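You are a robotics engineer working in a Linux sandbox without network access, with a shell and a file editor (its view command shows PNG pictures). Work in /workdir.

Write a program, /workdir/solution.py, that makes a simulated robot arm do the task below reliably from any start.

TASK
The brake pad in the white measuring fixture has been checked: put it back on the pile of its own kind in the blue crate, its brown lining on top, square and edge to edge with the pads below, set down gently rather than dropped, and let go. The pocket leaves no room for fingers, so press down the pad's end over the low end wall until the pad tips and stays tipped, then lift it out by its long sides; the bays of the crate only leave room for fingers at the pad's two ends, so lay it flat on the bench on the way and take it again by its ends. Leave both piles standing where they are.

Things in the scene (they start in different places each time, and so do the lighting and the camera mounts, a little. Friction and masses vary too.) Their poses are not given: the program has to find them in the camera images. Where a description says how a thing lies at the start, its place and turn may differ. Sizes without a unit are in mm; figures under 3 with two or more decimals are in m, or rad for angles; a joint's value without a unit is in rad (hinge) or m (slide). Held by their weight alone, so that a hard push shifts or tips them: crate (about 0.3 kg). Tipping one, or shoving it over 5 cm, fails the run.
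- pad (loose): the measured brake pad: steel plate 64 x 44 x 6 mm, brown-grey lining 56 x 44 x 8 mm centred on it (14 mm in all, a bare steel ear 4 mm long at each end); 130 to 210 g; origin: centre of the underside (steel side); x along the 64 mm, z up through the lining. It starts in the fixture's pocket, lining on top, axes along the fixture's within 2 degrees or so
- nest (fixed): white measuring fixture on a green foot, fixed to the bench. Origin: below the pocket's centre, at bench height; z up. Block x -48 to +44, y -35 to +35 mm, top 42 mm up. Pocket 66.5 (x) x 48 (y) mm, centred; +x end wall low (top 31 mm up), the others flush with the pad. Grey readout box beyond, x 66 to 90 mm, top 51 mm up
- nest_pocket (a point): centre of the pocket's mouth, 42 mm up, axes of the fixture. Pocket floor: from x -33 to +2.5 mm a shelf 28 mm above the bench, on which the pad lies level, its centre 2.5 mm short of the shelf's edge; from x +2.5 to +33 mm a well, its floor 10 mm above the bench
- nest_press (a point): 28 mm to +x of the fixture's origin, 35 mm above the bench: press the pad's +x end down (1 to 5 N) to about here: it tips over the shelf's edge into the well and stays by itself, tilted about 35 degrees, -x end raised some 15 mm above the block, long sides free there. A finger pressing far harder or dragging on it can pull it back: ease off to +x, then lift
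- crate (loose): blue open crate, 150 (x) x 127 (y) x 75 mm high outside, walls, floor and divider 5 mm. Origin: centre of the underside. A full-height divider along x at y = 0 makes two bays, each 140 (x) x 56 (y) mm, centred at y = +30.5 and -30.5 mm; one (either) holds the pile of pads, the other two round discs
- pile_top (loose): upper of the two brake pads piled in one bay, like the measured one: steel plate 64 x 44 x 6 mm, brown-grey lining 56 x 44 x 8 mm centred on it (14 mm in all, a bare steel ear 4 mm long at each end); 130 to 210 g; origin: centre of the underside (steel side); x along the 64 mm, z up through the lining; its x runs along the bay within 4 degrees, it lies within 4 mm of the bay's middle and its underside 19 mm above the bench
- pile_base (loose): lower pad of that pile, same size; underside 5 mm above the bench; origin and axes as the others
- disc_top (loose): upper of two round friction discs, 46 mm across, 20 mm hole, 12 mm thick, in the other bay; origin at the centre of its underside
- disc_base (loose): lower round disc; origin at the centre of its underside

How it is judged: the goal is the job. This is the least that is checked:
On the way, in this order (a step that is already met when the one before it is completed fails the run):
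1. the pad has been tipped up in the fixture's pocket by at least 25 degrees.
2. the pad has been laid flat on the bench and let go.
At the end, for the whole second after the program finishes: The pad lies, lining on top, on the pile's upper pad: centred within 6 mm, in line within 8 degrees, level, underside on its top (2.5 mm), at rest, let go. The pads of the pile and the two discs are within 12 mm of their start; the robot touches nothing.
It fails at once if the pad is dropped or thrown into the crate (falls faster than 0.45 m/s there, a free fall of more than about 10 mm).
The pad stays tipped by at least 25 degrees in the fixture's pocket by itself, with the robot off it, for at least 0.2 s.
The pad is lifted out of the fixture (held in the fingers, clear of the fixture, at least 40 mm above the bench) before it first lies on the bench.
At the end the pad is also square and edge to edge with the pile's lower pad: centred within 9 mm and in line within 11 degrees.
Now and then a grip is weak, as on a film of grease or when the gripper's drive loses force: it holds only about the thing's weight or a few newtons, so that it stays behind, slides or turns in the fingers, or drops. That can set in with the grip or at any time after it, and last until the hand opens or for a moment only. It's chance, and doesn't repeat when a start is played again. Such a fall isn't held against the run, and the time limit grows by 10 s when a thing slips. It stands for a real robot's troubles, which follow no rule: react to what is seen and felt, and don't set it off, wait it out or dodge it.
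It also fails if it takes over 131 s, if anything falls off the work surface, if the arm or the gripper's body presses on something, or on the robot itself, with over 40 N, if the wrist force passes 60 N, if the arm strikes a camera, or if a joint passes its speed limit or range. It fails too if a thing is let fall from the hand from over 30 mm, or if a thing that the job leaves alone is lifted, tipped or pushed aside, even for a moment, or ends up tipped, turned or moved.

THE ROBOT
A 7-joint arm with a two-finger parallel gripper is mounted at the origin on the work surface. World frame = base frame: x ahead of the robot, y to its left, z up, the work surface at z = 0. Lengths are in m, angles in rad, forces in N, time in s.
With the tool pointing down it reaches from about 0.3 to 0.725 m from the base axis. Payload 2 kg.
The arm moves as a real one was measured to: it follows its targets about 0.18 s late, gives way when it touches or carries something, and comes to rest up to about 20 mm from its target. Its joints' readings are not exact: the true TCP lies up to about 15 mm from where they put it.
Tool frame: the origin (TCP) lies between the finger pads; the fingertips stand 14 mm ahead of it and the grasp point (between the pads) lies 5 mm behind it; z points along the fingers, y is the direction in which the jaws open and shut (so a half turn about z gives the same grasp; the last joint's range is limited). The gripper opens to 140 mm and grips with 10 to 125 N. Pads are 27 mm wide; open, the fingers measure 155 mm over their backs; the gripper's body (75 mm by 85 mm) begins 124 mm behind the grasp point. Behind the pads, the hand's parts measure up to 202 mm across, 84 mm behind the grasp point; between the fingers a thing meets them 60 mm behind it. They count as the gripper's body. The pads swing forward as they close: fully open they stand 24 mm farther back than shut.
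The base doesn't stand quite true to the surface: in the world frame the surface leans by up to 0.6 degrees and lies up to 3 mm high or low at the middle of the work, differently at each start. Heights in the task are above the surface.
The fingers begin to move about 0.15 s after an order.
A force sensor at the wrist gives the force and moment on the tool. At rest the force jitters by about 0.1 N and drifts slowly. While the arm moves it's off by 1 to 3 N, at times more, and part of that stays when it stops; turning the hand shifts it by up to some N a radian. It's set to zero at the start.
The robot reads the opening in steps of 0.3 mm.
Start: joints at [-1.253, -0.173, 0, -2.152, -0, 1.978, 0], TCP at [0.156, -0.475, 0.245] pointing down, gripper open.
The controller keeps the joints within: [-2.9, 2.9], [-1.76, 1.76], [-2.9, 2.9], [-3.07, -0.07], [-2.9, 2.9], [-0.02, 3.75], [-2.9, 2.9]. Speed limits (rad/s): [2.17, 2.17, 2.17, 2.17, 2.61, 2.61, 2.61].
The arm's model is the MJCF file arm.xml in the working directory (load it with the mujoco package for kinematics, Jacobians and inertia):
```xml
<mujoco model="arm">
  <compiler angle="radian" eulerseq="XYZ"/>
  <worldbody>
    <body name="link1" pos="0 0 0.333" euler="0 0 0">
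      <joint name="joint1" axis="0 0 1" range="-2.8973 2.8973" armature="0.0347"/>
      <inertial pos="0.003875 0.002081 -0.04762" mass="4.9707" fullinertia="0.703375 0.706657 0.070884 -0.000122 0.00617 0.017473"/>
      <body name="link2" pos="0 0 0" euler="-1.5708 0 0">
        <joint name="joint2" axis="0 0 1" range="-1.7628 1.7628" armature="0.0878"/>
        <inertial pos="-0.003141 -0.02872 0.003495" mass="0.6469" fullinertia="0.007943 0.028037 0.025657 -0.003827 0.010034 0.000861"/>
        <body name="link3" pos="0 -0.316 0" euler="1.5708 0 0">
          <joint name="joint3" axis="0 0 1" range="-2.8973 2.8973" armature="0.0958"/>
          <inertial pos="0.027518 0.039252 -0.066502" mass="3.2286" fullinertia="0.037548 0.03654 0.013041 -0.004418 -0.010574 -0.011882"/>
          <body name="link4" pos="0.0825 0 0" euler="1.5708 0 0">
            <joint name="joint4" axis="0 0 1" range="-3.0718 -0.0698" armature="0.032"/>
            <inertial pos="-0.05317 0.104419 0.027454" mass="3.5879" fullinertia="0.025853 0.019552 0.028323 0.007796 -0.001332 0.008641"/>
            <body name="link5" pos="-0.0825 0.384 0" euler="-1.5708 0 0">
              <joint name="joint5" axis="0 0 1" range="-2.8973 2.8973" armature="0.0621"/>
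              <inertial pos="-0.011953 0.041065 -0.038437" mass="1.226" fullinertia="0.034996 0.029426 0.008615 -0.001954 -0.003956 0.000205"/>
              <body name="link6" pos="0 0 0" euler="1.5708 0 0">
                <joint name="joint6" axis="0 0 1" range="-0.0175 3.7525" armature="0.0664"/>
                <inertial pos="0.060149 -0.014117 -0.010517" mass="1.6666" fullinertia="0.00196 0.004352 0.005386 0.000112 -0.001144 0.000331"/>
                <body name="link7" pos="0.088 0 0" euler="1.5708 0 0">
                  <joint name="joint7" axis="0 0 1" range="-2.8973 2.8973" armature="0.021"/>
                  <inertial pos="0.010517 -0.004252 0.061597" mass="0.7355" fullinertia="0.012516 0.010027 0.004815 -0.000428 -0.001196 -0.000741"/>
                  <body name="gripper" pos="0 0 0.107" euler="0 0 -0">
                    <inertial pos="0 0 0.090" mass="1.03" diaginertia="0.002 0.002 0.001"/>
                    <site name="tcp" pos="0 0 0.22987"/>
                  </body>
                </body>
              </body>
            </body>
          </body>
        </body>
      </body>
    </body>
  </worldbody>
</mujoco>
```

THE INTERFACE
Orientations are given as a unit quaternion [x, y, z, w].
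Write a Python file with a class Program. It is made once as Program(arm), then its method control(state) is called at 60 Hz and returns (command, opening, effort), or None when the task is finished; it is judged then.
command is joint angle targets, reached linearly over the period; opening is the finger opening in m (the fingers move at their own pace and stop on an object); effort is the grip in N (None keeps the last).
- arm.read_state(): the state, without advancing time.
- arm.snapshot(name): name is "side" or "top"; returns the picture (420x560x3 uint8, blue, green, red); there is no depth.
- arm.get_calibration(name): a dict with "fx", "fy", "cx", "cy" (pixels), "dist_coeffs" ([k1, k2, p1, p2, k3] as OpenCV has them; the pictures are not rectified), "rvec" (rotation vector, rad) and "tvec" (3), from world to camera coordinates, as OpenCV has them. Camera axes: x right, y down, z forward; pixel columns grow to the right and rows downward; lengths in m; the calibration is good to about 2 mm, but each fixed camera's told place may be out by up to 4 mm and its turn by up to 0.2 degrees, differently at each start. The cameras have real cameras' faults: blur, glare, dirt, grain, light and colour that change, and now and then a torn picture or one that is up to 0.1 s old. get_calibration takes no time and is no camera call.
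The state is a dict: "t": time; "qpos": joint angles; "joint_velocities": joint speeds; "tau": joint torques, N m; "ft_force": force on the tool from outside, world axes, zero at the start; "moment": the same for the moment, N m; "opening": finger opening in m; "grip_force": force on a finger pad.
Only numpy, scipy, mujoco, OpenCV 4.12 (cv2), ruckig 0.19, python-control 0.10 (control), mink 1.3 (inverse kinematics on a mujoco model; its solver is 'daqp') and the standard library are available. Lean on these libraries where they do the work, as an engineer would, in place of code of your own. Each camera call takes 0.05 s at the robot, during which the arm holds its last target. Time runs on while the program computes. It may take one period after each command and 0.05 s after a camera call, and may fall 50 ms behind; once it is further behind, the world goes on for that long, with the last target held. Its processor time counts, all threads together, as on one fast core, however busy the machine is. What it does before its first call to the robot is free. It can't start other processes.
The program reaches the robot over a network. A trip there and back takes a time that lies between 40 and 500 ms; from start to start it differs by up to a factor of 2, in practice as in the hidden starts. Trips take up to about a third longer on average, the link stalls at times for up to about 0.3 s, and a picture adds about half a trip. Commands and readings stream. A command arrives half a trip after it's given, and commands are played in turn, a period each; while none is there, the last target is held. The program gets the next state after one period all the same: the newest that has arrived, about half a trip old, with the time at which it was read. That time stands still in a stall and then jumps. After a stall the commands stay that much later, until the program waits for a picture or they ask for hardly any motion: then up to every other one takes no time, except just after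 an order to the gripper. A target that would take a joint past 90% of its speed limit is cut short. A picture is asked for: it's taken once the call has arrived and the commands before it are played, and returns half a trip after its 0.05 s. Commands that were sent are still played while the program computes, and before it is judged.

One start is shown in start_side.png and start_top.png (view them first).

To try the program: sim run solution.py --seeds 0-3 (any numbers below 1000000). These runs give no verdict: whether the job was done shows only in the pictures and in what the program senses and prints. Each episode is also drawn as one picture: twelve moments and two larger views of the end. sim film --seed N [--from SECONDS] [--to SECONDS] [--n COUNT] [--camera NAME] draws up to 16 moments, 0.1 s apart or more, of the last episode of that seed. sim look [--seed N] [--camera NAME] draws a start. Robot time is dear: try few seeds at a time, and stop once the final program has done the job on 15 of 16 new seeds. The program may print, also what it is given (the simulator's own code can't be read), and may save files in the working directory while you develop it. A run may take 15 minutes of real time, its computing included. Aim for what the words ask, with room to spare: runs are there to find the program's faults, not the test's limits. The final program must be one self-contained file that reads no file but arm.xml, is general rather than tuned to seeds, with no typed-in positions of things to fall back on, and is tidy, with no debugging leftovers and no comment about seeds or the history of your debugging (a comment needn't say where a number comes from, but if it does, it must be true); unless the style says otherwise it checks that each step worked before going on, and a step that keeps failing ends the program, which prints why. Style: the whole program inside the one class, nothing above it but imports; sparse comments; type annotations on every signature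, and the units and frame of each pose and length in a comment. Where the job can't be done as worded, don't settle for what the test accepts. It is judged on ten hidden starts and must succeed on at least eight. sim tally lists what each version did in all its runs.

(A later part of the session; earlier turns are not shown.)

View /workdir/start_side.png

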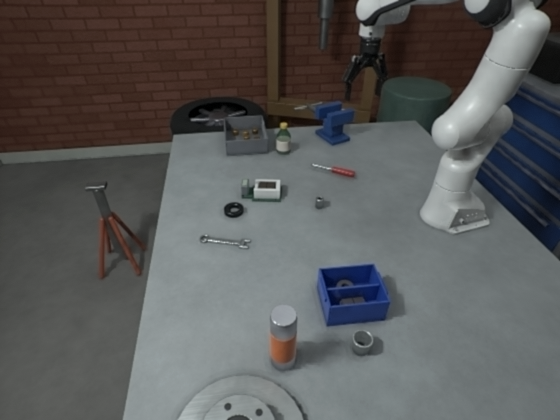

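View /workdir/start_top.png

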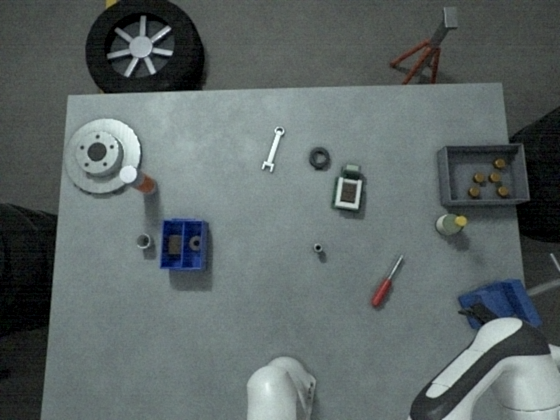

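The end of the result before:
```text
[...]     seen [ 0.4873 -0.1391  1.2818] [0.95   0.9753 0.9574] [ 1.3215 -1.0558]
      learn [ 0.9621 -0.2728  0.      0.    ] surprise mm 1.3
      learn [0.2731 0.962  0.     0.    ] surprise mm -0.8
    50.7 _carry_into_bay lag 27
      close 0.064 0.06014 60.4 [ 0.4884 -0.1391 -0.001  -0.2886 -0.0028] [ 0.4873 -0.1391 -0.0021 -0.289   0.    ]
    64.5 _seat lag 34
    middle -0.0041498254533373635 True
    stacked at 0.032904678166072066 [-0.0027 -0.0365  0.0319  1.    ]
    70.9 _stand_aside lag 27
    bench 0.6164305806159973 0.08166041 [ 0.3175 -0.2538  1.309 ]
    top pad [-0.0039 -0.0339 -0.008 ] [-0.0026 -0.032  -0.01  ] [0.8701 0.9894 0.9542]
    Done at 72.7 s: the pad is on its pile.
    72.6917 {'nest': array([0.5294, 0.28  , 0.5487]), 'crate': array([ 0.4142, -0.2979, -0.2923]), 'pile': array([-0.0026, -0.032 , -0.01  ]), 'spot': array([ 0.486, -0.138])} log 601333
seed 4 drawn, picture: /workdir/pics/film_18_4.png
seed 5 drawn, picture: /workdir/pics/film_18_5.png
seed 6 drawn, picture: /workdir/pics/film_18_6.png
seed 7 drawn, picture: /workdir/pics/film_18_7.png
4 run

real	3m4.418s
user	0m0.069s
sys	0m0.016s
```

```bash
cd /workdir; cat > dev/lab.py <<'E'
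from pics import *
import matplotlib.pyplot as plt,re
np.set_printoptions(precision=2,suppress=True,linewidth=200)
def labelled():
    out={}
    for blk in open('/workdir/dev/all.log').read().split('seed ')[1:]:
        m=re.search(r'middle (\S+) True',blk);k=re.search(r'log (\d+)',blk);st=re.search(r'stacked at \S+ \[\s*(\S+)\s+(\S+)',blk)
        if m and k and st and 'looking for it' not in blk:out[k[1]]=(float(m[1]),float(st[1]),float(st[2]))
    return out
def pic(P,ims):
    P.arm.d={'img':{'top':ims}};P.arm.i=-1;return P._picture(len(ims))
def ortho(P,p,F,xs,ys,z):
    g=np.stack(np.meshgrid(xs,ys,[z],[1],indexing='ij'),-1)[:,:,0,0]@F.T;return cv2.remap(p,P._project(g[...,:3]),None,cv2.INTER_CUBIC)
if __name__=='__main__':
  lab=labelled();fig,ax=plt.subplots(len(lab),4,figsize=(20,4*len(lab)))
  for i,(k,(mid,sx,sy)) in enumerate(lab.items()):
    d=pickle.load(open(f'/workdir/dev/logs/{k}.pkl','rb'));P=Program(Arm(d));S=[pic(P,x) for x in pictures(d)];c=d['crate'];C=P._frame(*c);bay=np.sign(d['pile'][1])*.0305
    w=P._window(S[0],C,(-78,78,-70,70,0,75),4);print(k,'touch',round(mid*1e3,1),end=' ')
    for wt in((1,0,0),(0,1,0),(0,1,1),(.1,1,1)):
        e=P._fit(w,P._crate_scene,c,(.001,.001,.015),15,wt)[0];print(wt,np.r_[C[:2,:2].T@(e-c)[:2]*1e3,(e-c)[2]*57],end=' ')
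    print()
    xs=np.arange(-.05,.05,.0005)
    for p,z,col in((S[0],.033,'k'),(S[-1],.047,'r')):
        o=ortho(P,p,C,xs+sx,np.arange(-.012,.012,.002)+sy+np.sign(c[1])*.005,z).mean(1);ax[i,0].plot(xs*1e3,o[:,0],col,xs*1e3,o[:,1],col+':')
        o=ortho(P,p,C,np.arange(-.018,.018,.002)+sx,xs+sy,z).mean(0);ax[i,1].plot(xs*1e3,o[:,0],col,xs*1e3,o[:,1],col+':')
    pl=P._fit_loose_pad(S[1],np.r_[d['spot'],np.arctan2(d['spot'][1],d['spot'][0])+np.pi/2])[0];F=P._frame(*pl)
    o=ortho(P,S[1],F,xs,np.arange(-.015,.015,.002),.014).mean(1);ax[i,2].plot(xs*1e3,o[:,0],'k',xs*1e3,o[:,2]*10,'r')
    o=ortho(P,S[1],F,np.arange(-.02,.02,.002),xs,.014).mean(0);ax[i,3].plot(xs*1e3,o[:,0],'k',xs*1e3,o[:,2]*10,'r')
    for j,v in enumerate(((-28,0,28),(-22,22),(-28,0,28),(-22,22))):
        for x in v:ax[i,j].axvline(x,lw=.6)
  plt.tight_layout();plt.savefig('/workdir/dev/p.png',dpi=90)
E
cd dev; python lab.py
```

View /workdir/dev/p.png

```text
Traceback (most recent call last):
  File "/workdir/dev/lab.py", line 17, in <module>
    d=pickle.load(open(f'/workdir/dev/logs/{k}.pkl','rb'));P=Program(Arm(d));S=[pic(P,x) for x in pictures(d)];c=d['crate'];C=P._frame(*c);bay=np.sign(d['pile'][1])*.0305
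                                                             ~~~~~~~^^^^^^^^
  File "/workdir/solution.py", line 89, in __init__
    self.model = mujoco.MjModel.from_xml_path("arm.xml")
                 ~~~~~~~~~~~~~~~~~~~~~~~~~~~~^^^^^^^^^^^
ValueError: ParseXML: Error opening file 'arm.xml'
```

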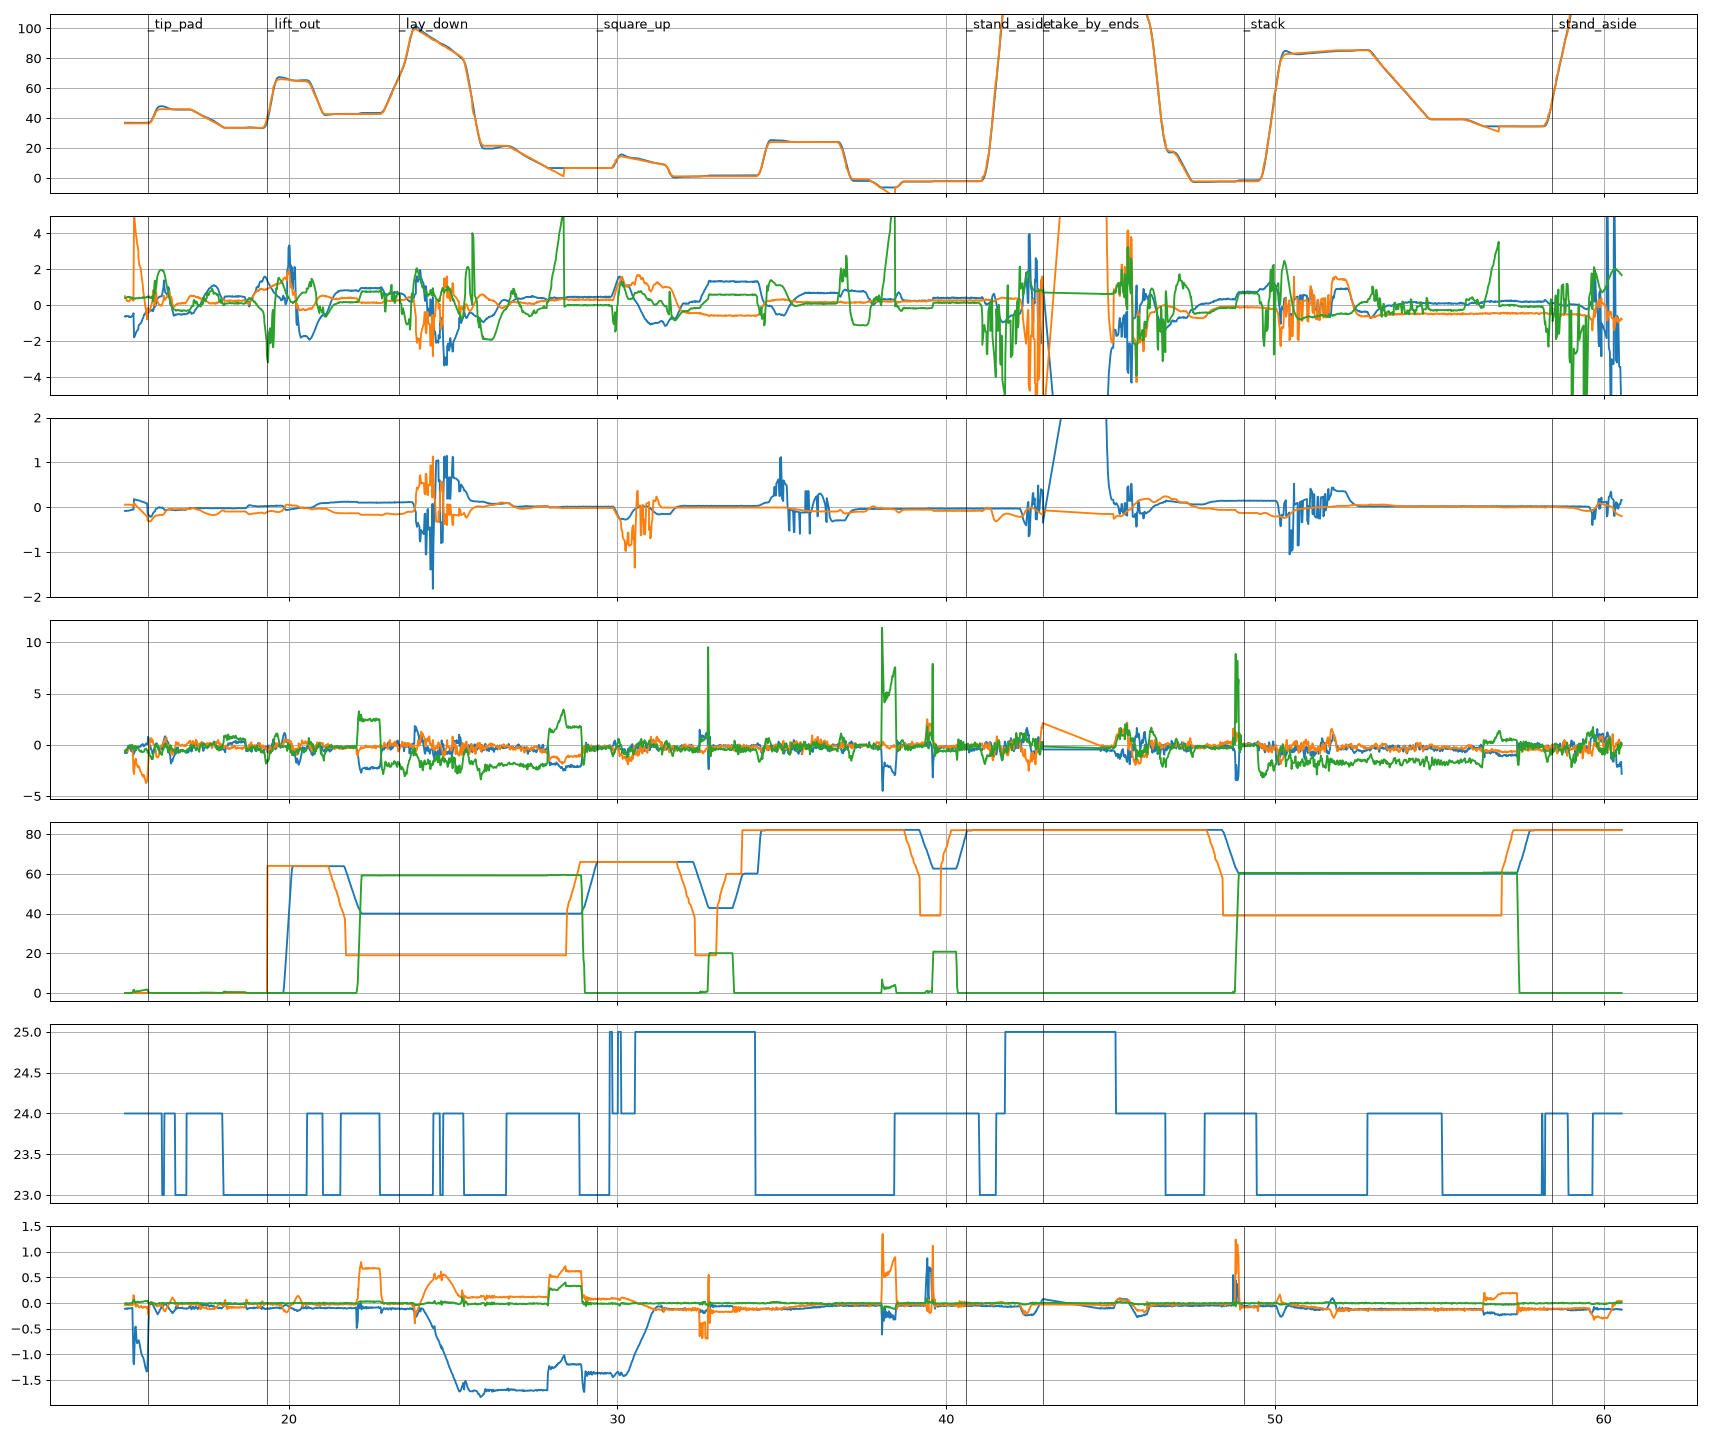

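```bash
cd /workdir; export OMP_NUM_THREADS=1; python dev/lab.py
```

View /workdir/dev/p.png

```text
140264 touch -4.1 (1, 0, 0) [-0.17  0.16 -0.26] (0, 1, 0) [ 2.39 -4.69 -0.03] (0, 1, 1) [ 2.75 -4.83  0.01] (0.1, 1, 1) [ 1.2  -2.73 -0.05] 
248913 touch -0.8 (1, 0, 0) [-1.6  -0.57  0.48] (0, 1, 0) [-2.7   1.86  0.  ] (0, 1, 1) [-2.41  1.8  -0.05] (0.1, 1, 1) [-2.31  1.77  0.03] 
148068 touch -3.7 (1, 0, 0) [ 0.42  0.86 -0.08] (0, 1, 0) [-0.11 -3.28 -0.45] (0, 1, 1) [-0.36 -3.16 -0.41] (0.1, 1, 1) [-0.11 -2.91 -0.42] 
601333 touch -4.1 (1, 0, 0) [ 0.21  0.79 -0.04] (0, 1, 0) [-0.16 -3.06  0.21] (0, 1, 1) [ 0.04 -3.31  0.13] (0.1, 1, 1) [ 0.05 -3.22  0.14]
```

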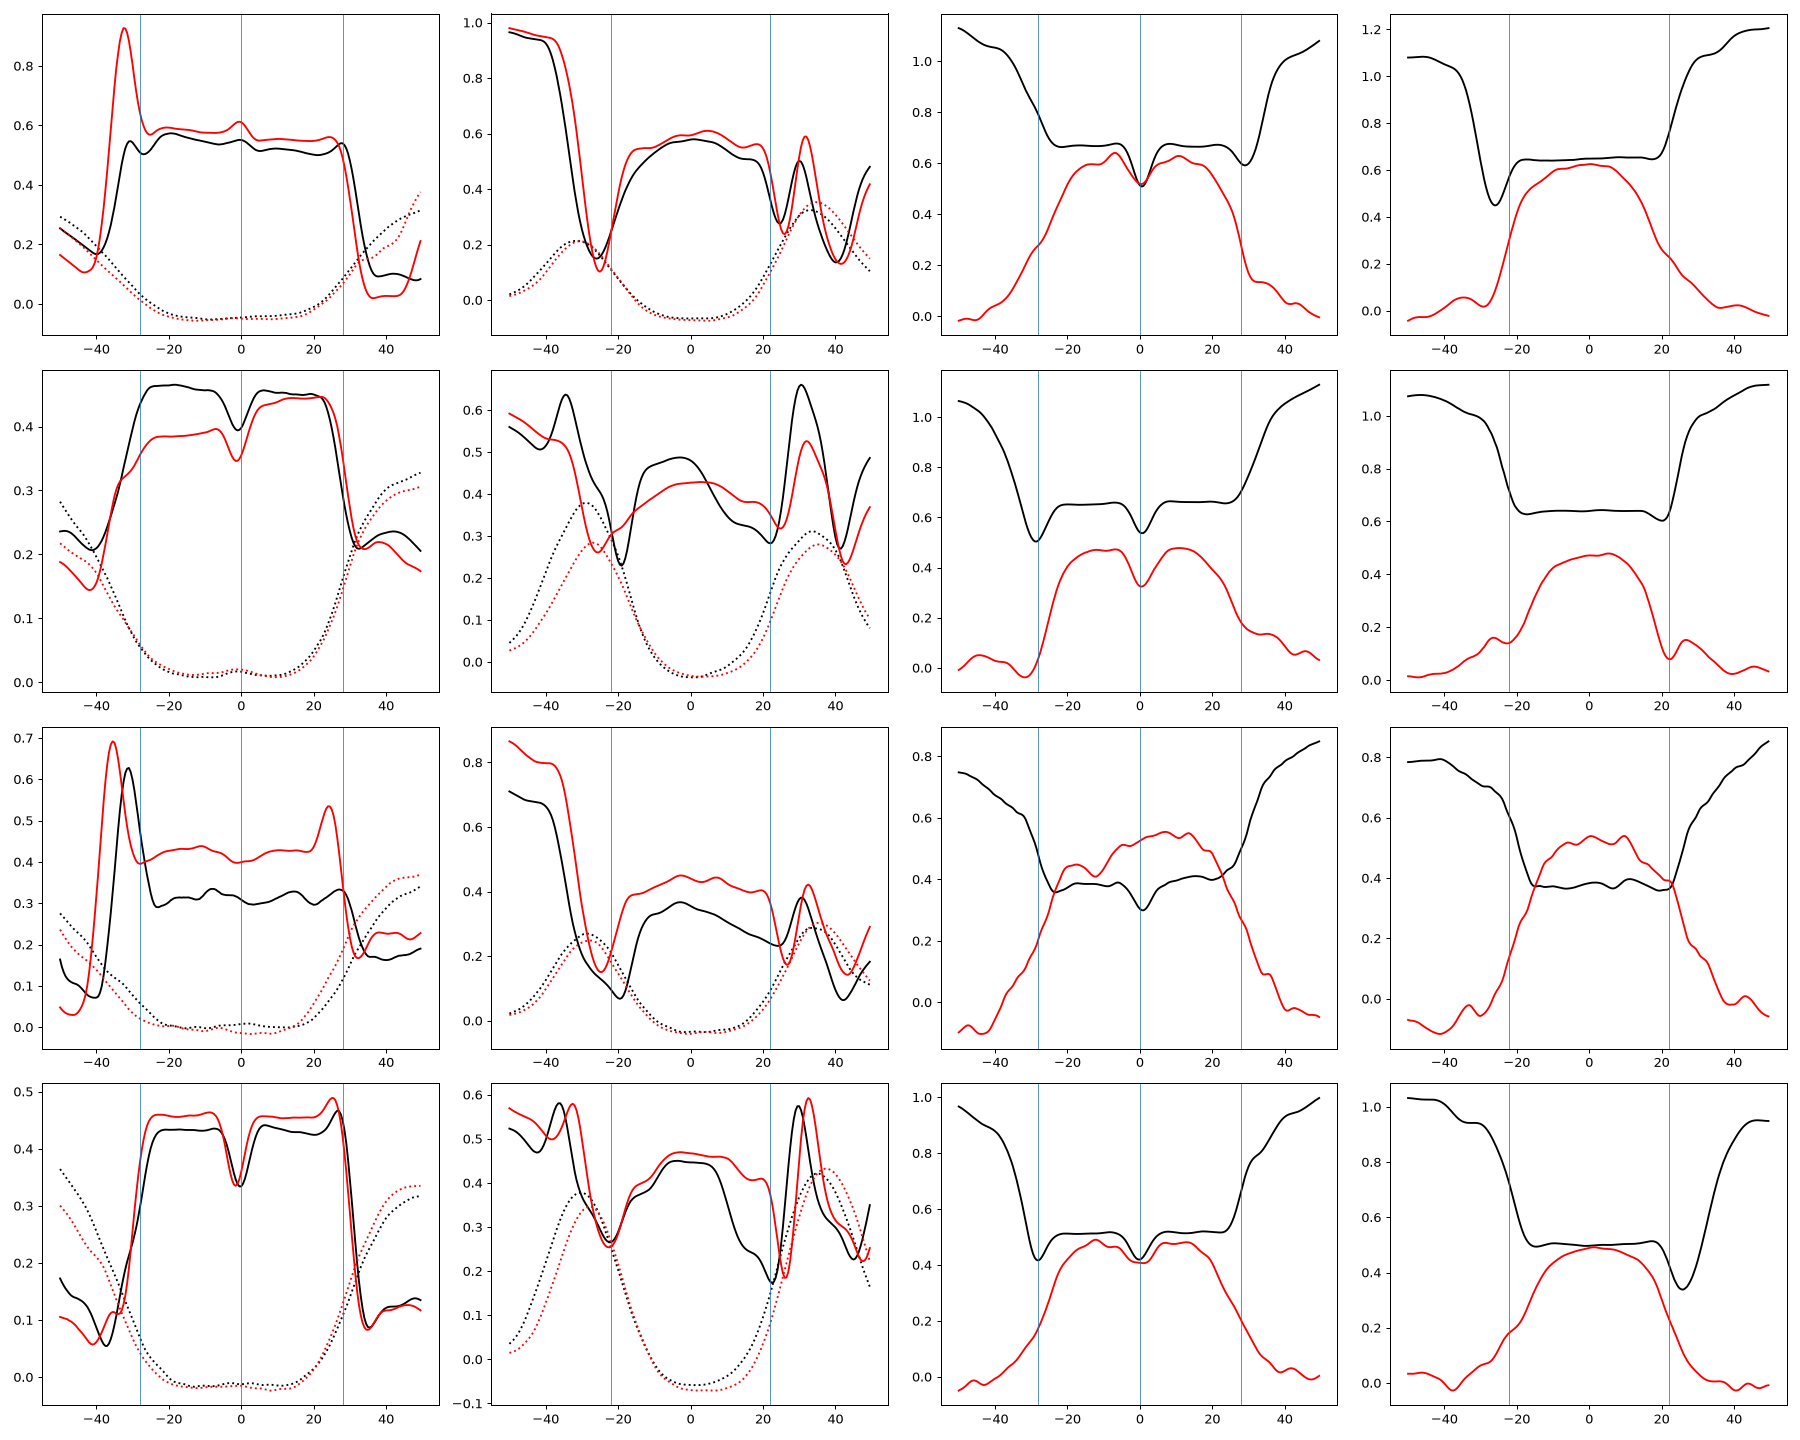

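```bash
cd /workdir; export OMP_NUM_THREADS=1; cat > dev/lab2.py <<'E'
from lab import *
lab=labelled()
for k in list(lab)+['74418','297009']:
    d=pickle.load(open(f'/workdir/dev/logs/{k}.pkl','rb'));P=Program(Arm(d));S=[pic(P,x) for x in pictures(d)];c=d['crate'];C=P._frame(*c);bay=np.sign(d['pile'][1])*.0305
    st=np.r_[d['spot'],np.arctan2(d['spot'][1],d['spot'][0])+np.pi/2];p0=P._fit_loose_pad(S[1],st)[0];u=d['spot']/np.linalg.norm(d['spot']);Rm=np.array([u,[-u[1],u[0]]]);print(k,'bench',end=' ')
    f0=P._fit
    for gam,wt in((1,(1,0,0)),(1,(.15,1,1)),(1,(0,1,1)),(1,(0,0,1)),(2.2,(1,0,0)),(2.2,(1,1,1))):
        P._fit=lambda w,sc,s0,stp,r=10,weights=None:f0(w,sc,s0,stp,r,wt);im=S[1].copy();im[...,0]**=gam
        p,e=P._fit_loose_pad(im,p0);print(np.r_[Rm@(p-p0)[:2]*1e3,(p-p0)[2]*57].round(1),e[0].round(3),end=' | ')
    P._fit=f0;print()
    w=P._window(S[0],C,(-78,78,-70,70,0,75),4);c2=P._fit(w,P._crate_scene,c,(.001,.001,.015),15,(0.03,1,1))[0];C2=P._frame(*c2)
    for wt in((1,1,1),(.15,1,1),(0,1,1)):
        print('      ',wt,end=' ')
        for im,h in((S[0],.033),(S[-1],.047)):
            w=P._window(im,C2@P._frame(0,bay,0,h),(-50,50,-28,28,0,0),3)
            sc=lambda pl:[(C2,P.CRATE)]+[(C2@P._frame(*pl,z),P.PAD) for z in np.arange(.005,h-.01,.014)]
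            pl,e=P._fit(w,sc,(0,bay,0),(.001,.001,.02),15,wt);a=np.linalg.inv(C)@C2@[*pl[:2],0,1]
            print('inC2',((pl-[0,bay,0])*[1e3,1e3,57]).round(1),'abs',(a[:2]*1e3).round(1),end='   ')
        print('cmd',np.array(lab.get(k,[0,0,0])[1:])*1e3)
E
python dev/lab2.py
```

```text
140264 bench [-0.7  0.1 -0.9] 0.942 | [ 1.3  1.1 -1. ] 0.939 | [ 3.2  0.9 -2.2] 0.92 | [ 2.8  0.7 -0.1] 0.904 | [-1.3 -0.7 -0.9] 0.934 | [-0.6 -0.1 -0.6] 0.933 | 
       (1, 1, 1) inC2 [ 7.4 -0.2  0.8] abs [  9.3 -34.7]   inC2 [4.7 0.4 0.6] abs [  6.6 -34.1]   cmd [  8.9 -36.3]
       (0.15, 1, 1) inC2 [ 7.8 -3.5  7.2] abs [  9.7 -38. ]   inC2 [ 5.3 -3.4  3.7] abs [  7.2 -37.9]   cmd [  8.9 -36.3]
       (0, 1, 1) inC2 [ 7.3 -3.9  7.6] abs [  9.2 -38.4]   inC2 [ 8.3 -3.2  5.3] abs [ 10.2 -37.7]   cmd [  8.9 -36.3]
248913 bench [ 0.2 -0.1  0.2] 0.961 | [-0.4  0.4  0.5] 0.959 | [-2.2 -0.1  2. ] 0.871 | [-0.8  0.6 -0.1] 0.938 | [3.2 0.3 2.8] 0.949 | [3.  0.4 2.7] 0.949 | 
       (1, 1, 1) inC2 [-0.6  2.7 -0.5] abs [ -3.3 -25.9]   inC2 [-1.1  0.4  3.2] abs [ -3.8 -28.2]   cmd [ -1.8 -30. ]
       (0.15, 1, 1) inC2 [-1.2  1.3  2.5] abs [ -3.9 -27.3]   inC2 [-1.8 -0.3  3.4] abs [ -4.4 -28.9]   cmd [ -1.8 -30. ]
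       (0, 1, 1) inC2 [-1.1  1.3  2.2] abs [ -3.8 -27.3]   inC2 [-3.2 -0.4  4.6] abs [ -5.8 -29. ]   cmd [ -1.8 -30. ]
148068 bench [0.1 0.1 0.4] 0.923 | [-0.8  0.3  0.5] 0.925 | [-2.1  0.2 -0.7] 0.913 | [-1.   0.4 -1.5] 0.911 | [0.8 0.2 1.1] 0.891 | [0.7 0.4 0.8] 0.892 | 
       (1, 1, 1) inC2 [-5.   2.6  3.1] abs [ -5.4 -31. ]   inC2 [-3.2  0.2  2.7] abs [ -3.6 -33.4]   cmd [ -5.5 -35.4]
       (0.15, 1, 1) inC2 [-5.  -0.6  4.1] abs [ -5.4 -34.3]   inC2 [-8.9 -1.7  3.9] abs [ -9.3 -35.3]   cmd [ -5.5 -35.4]
       (0, 1, 1) inC2 [-5.5 -0.8  3.7] abs [ -5.9 -34.5]   inC2 [-8.3 -1.9  3.6] abs [ -8.8 -35.5]   cmd [ -5.5 -35.4]
601333 bench [ 0.2 -0.3  0.4] 0.95 | [-1.1  0.3 -0.5] 0.942 | [-2.6  0.6 -1.1] 0.873 | [-3.4 -0.2 -0.4] 0.902 | [1.  0.8 0.8] 0.951 | [0.7 0.7 0. ] 0.95 | 
       (1, 1, 1) inC2 [-3.  -1.4  0.5] abs [ -2.8 -35.2]   inC2 [-4.2 -0.5 -0.1] abs [ -4.1 -34.3]   cmd [ -2.7 -36.5]
       (0.15, 1, 1) inC2 [-2.4 -1.5  0.8] abs [ -2.3 -35.3]   inC2 [-4.2 -0.9  0. ] abs [ -4.1 -34.7]   cmd [ -2.7 -36.5]
       (0, 1, 1) inC2 [-2.2 -1.5  0.8] abs [ -2.  -35.3]   inC2 [-4.3 -0.9  0.1] abs [ -4.1 -34.7]   cmd [ -2.7 -36.5]
74418 bench [ 0.1 -0.3 -0.7] 0.949 | [-0.6 -0.3 -0.2] 0.951 | [-2.5 -0.2 -0.9] 0.879 | [-2.9 -0.4 -1.7] 0.921 | [0.9 0.7 0.3] 0.945 | [0.5 0.3 0.5] 0.945 | 
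       (1, 1, 1) inC2 [ 0.4 -1.5 -0.5] abs [  1.4 -30.6]   inC2 [-1.6 -1.7  0.3] abs [ -0.6 -30.8]   cmd [0. 0.]
       (0.15, 1, 1) inC2 [2.8 0.1 0.8] abs [  3.7 -29. ]   inC2 [-1.1 -1.5  0.8] abs [ -0.1 -30.6]   cmd [0. 0.]
       (0, 1, 1) inC2 [2.8 0.1 0.9] abs [  3.8 -29. ]   inC2 [-0.5 -1.3  1.1] abs [  0.5 -30.4]   cmd [0. 0.]
297009 bench [ 0.1 -0.5  0.2] 0.971 | [-0.3  0.7 -0.3] 0.966 | [-2.3  1.3 -1.9] 0.885 | [-2.7  0.9 -3. ] 0.942 | [0.8 0.1 0.6] 0.965 | [0.7 0.3 0.6] 0.964 | 
       (1, 1, 1) inC2 [ 0.3 -4.2 -6.1] abs [ 0.7 27.9]   inC2 [-1.  -0.1 -0.6] abs [-0.6 32.1]   cmd [0. 0.]
       (0.15, 1, 1) inC2 [0.5 8.5 3.2] abs [ 0.9 40.6]   inC2 [-1.1  2.1  0.5] abs [-0.6 34.3]   cmd [0. 0.]
       (0, 1, 1) inC2 [1.3 7.5 3.1] abs [ 1.7 39.7]   inC2 [-1.3  2.7 -0.9] abs [-0.9 34.9]   cmd [0. 0.]
```

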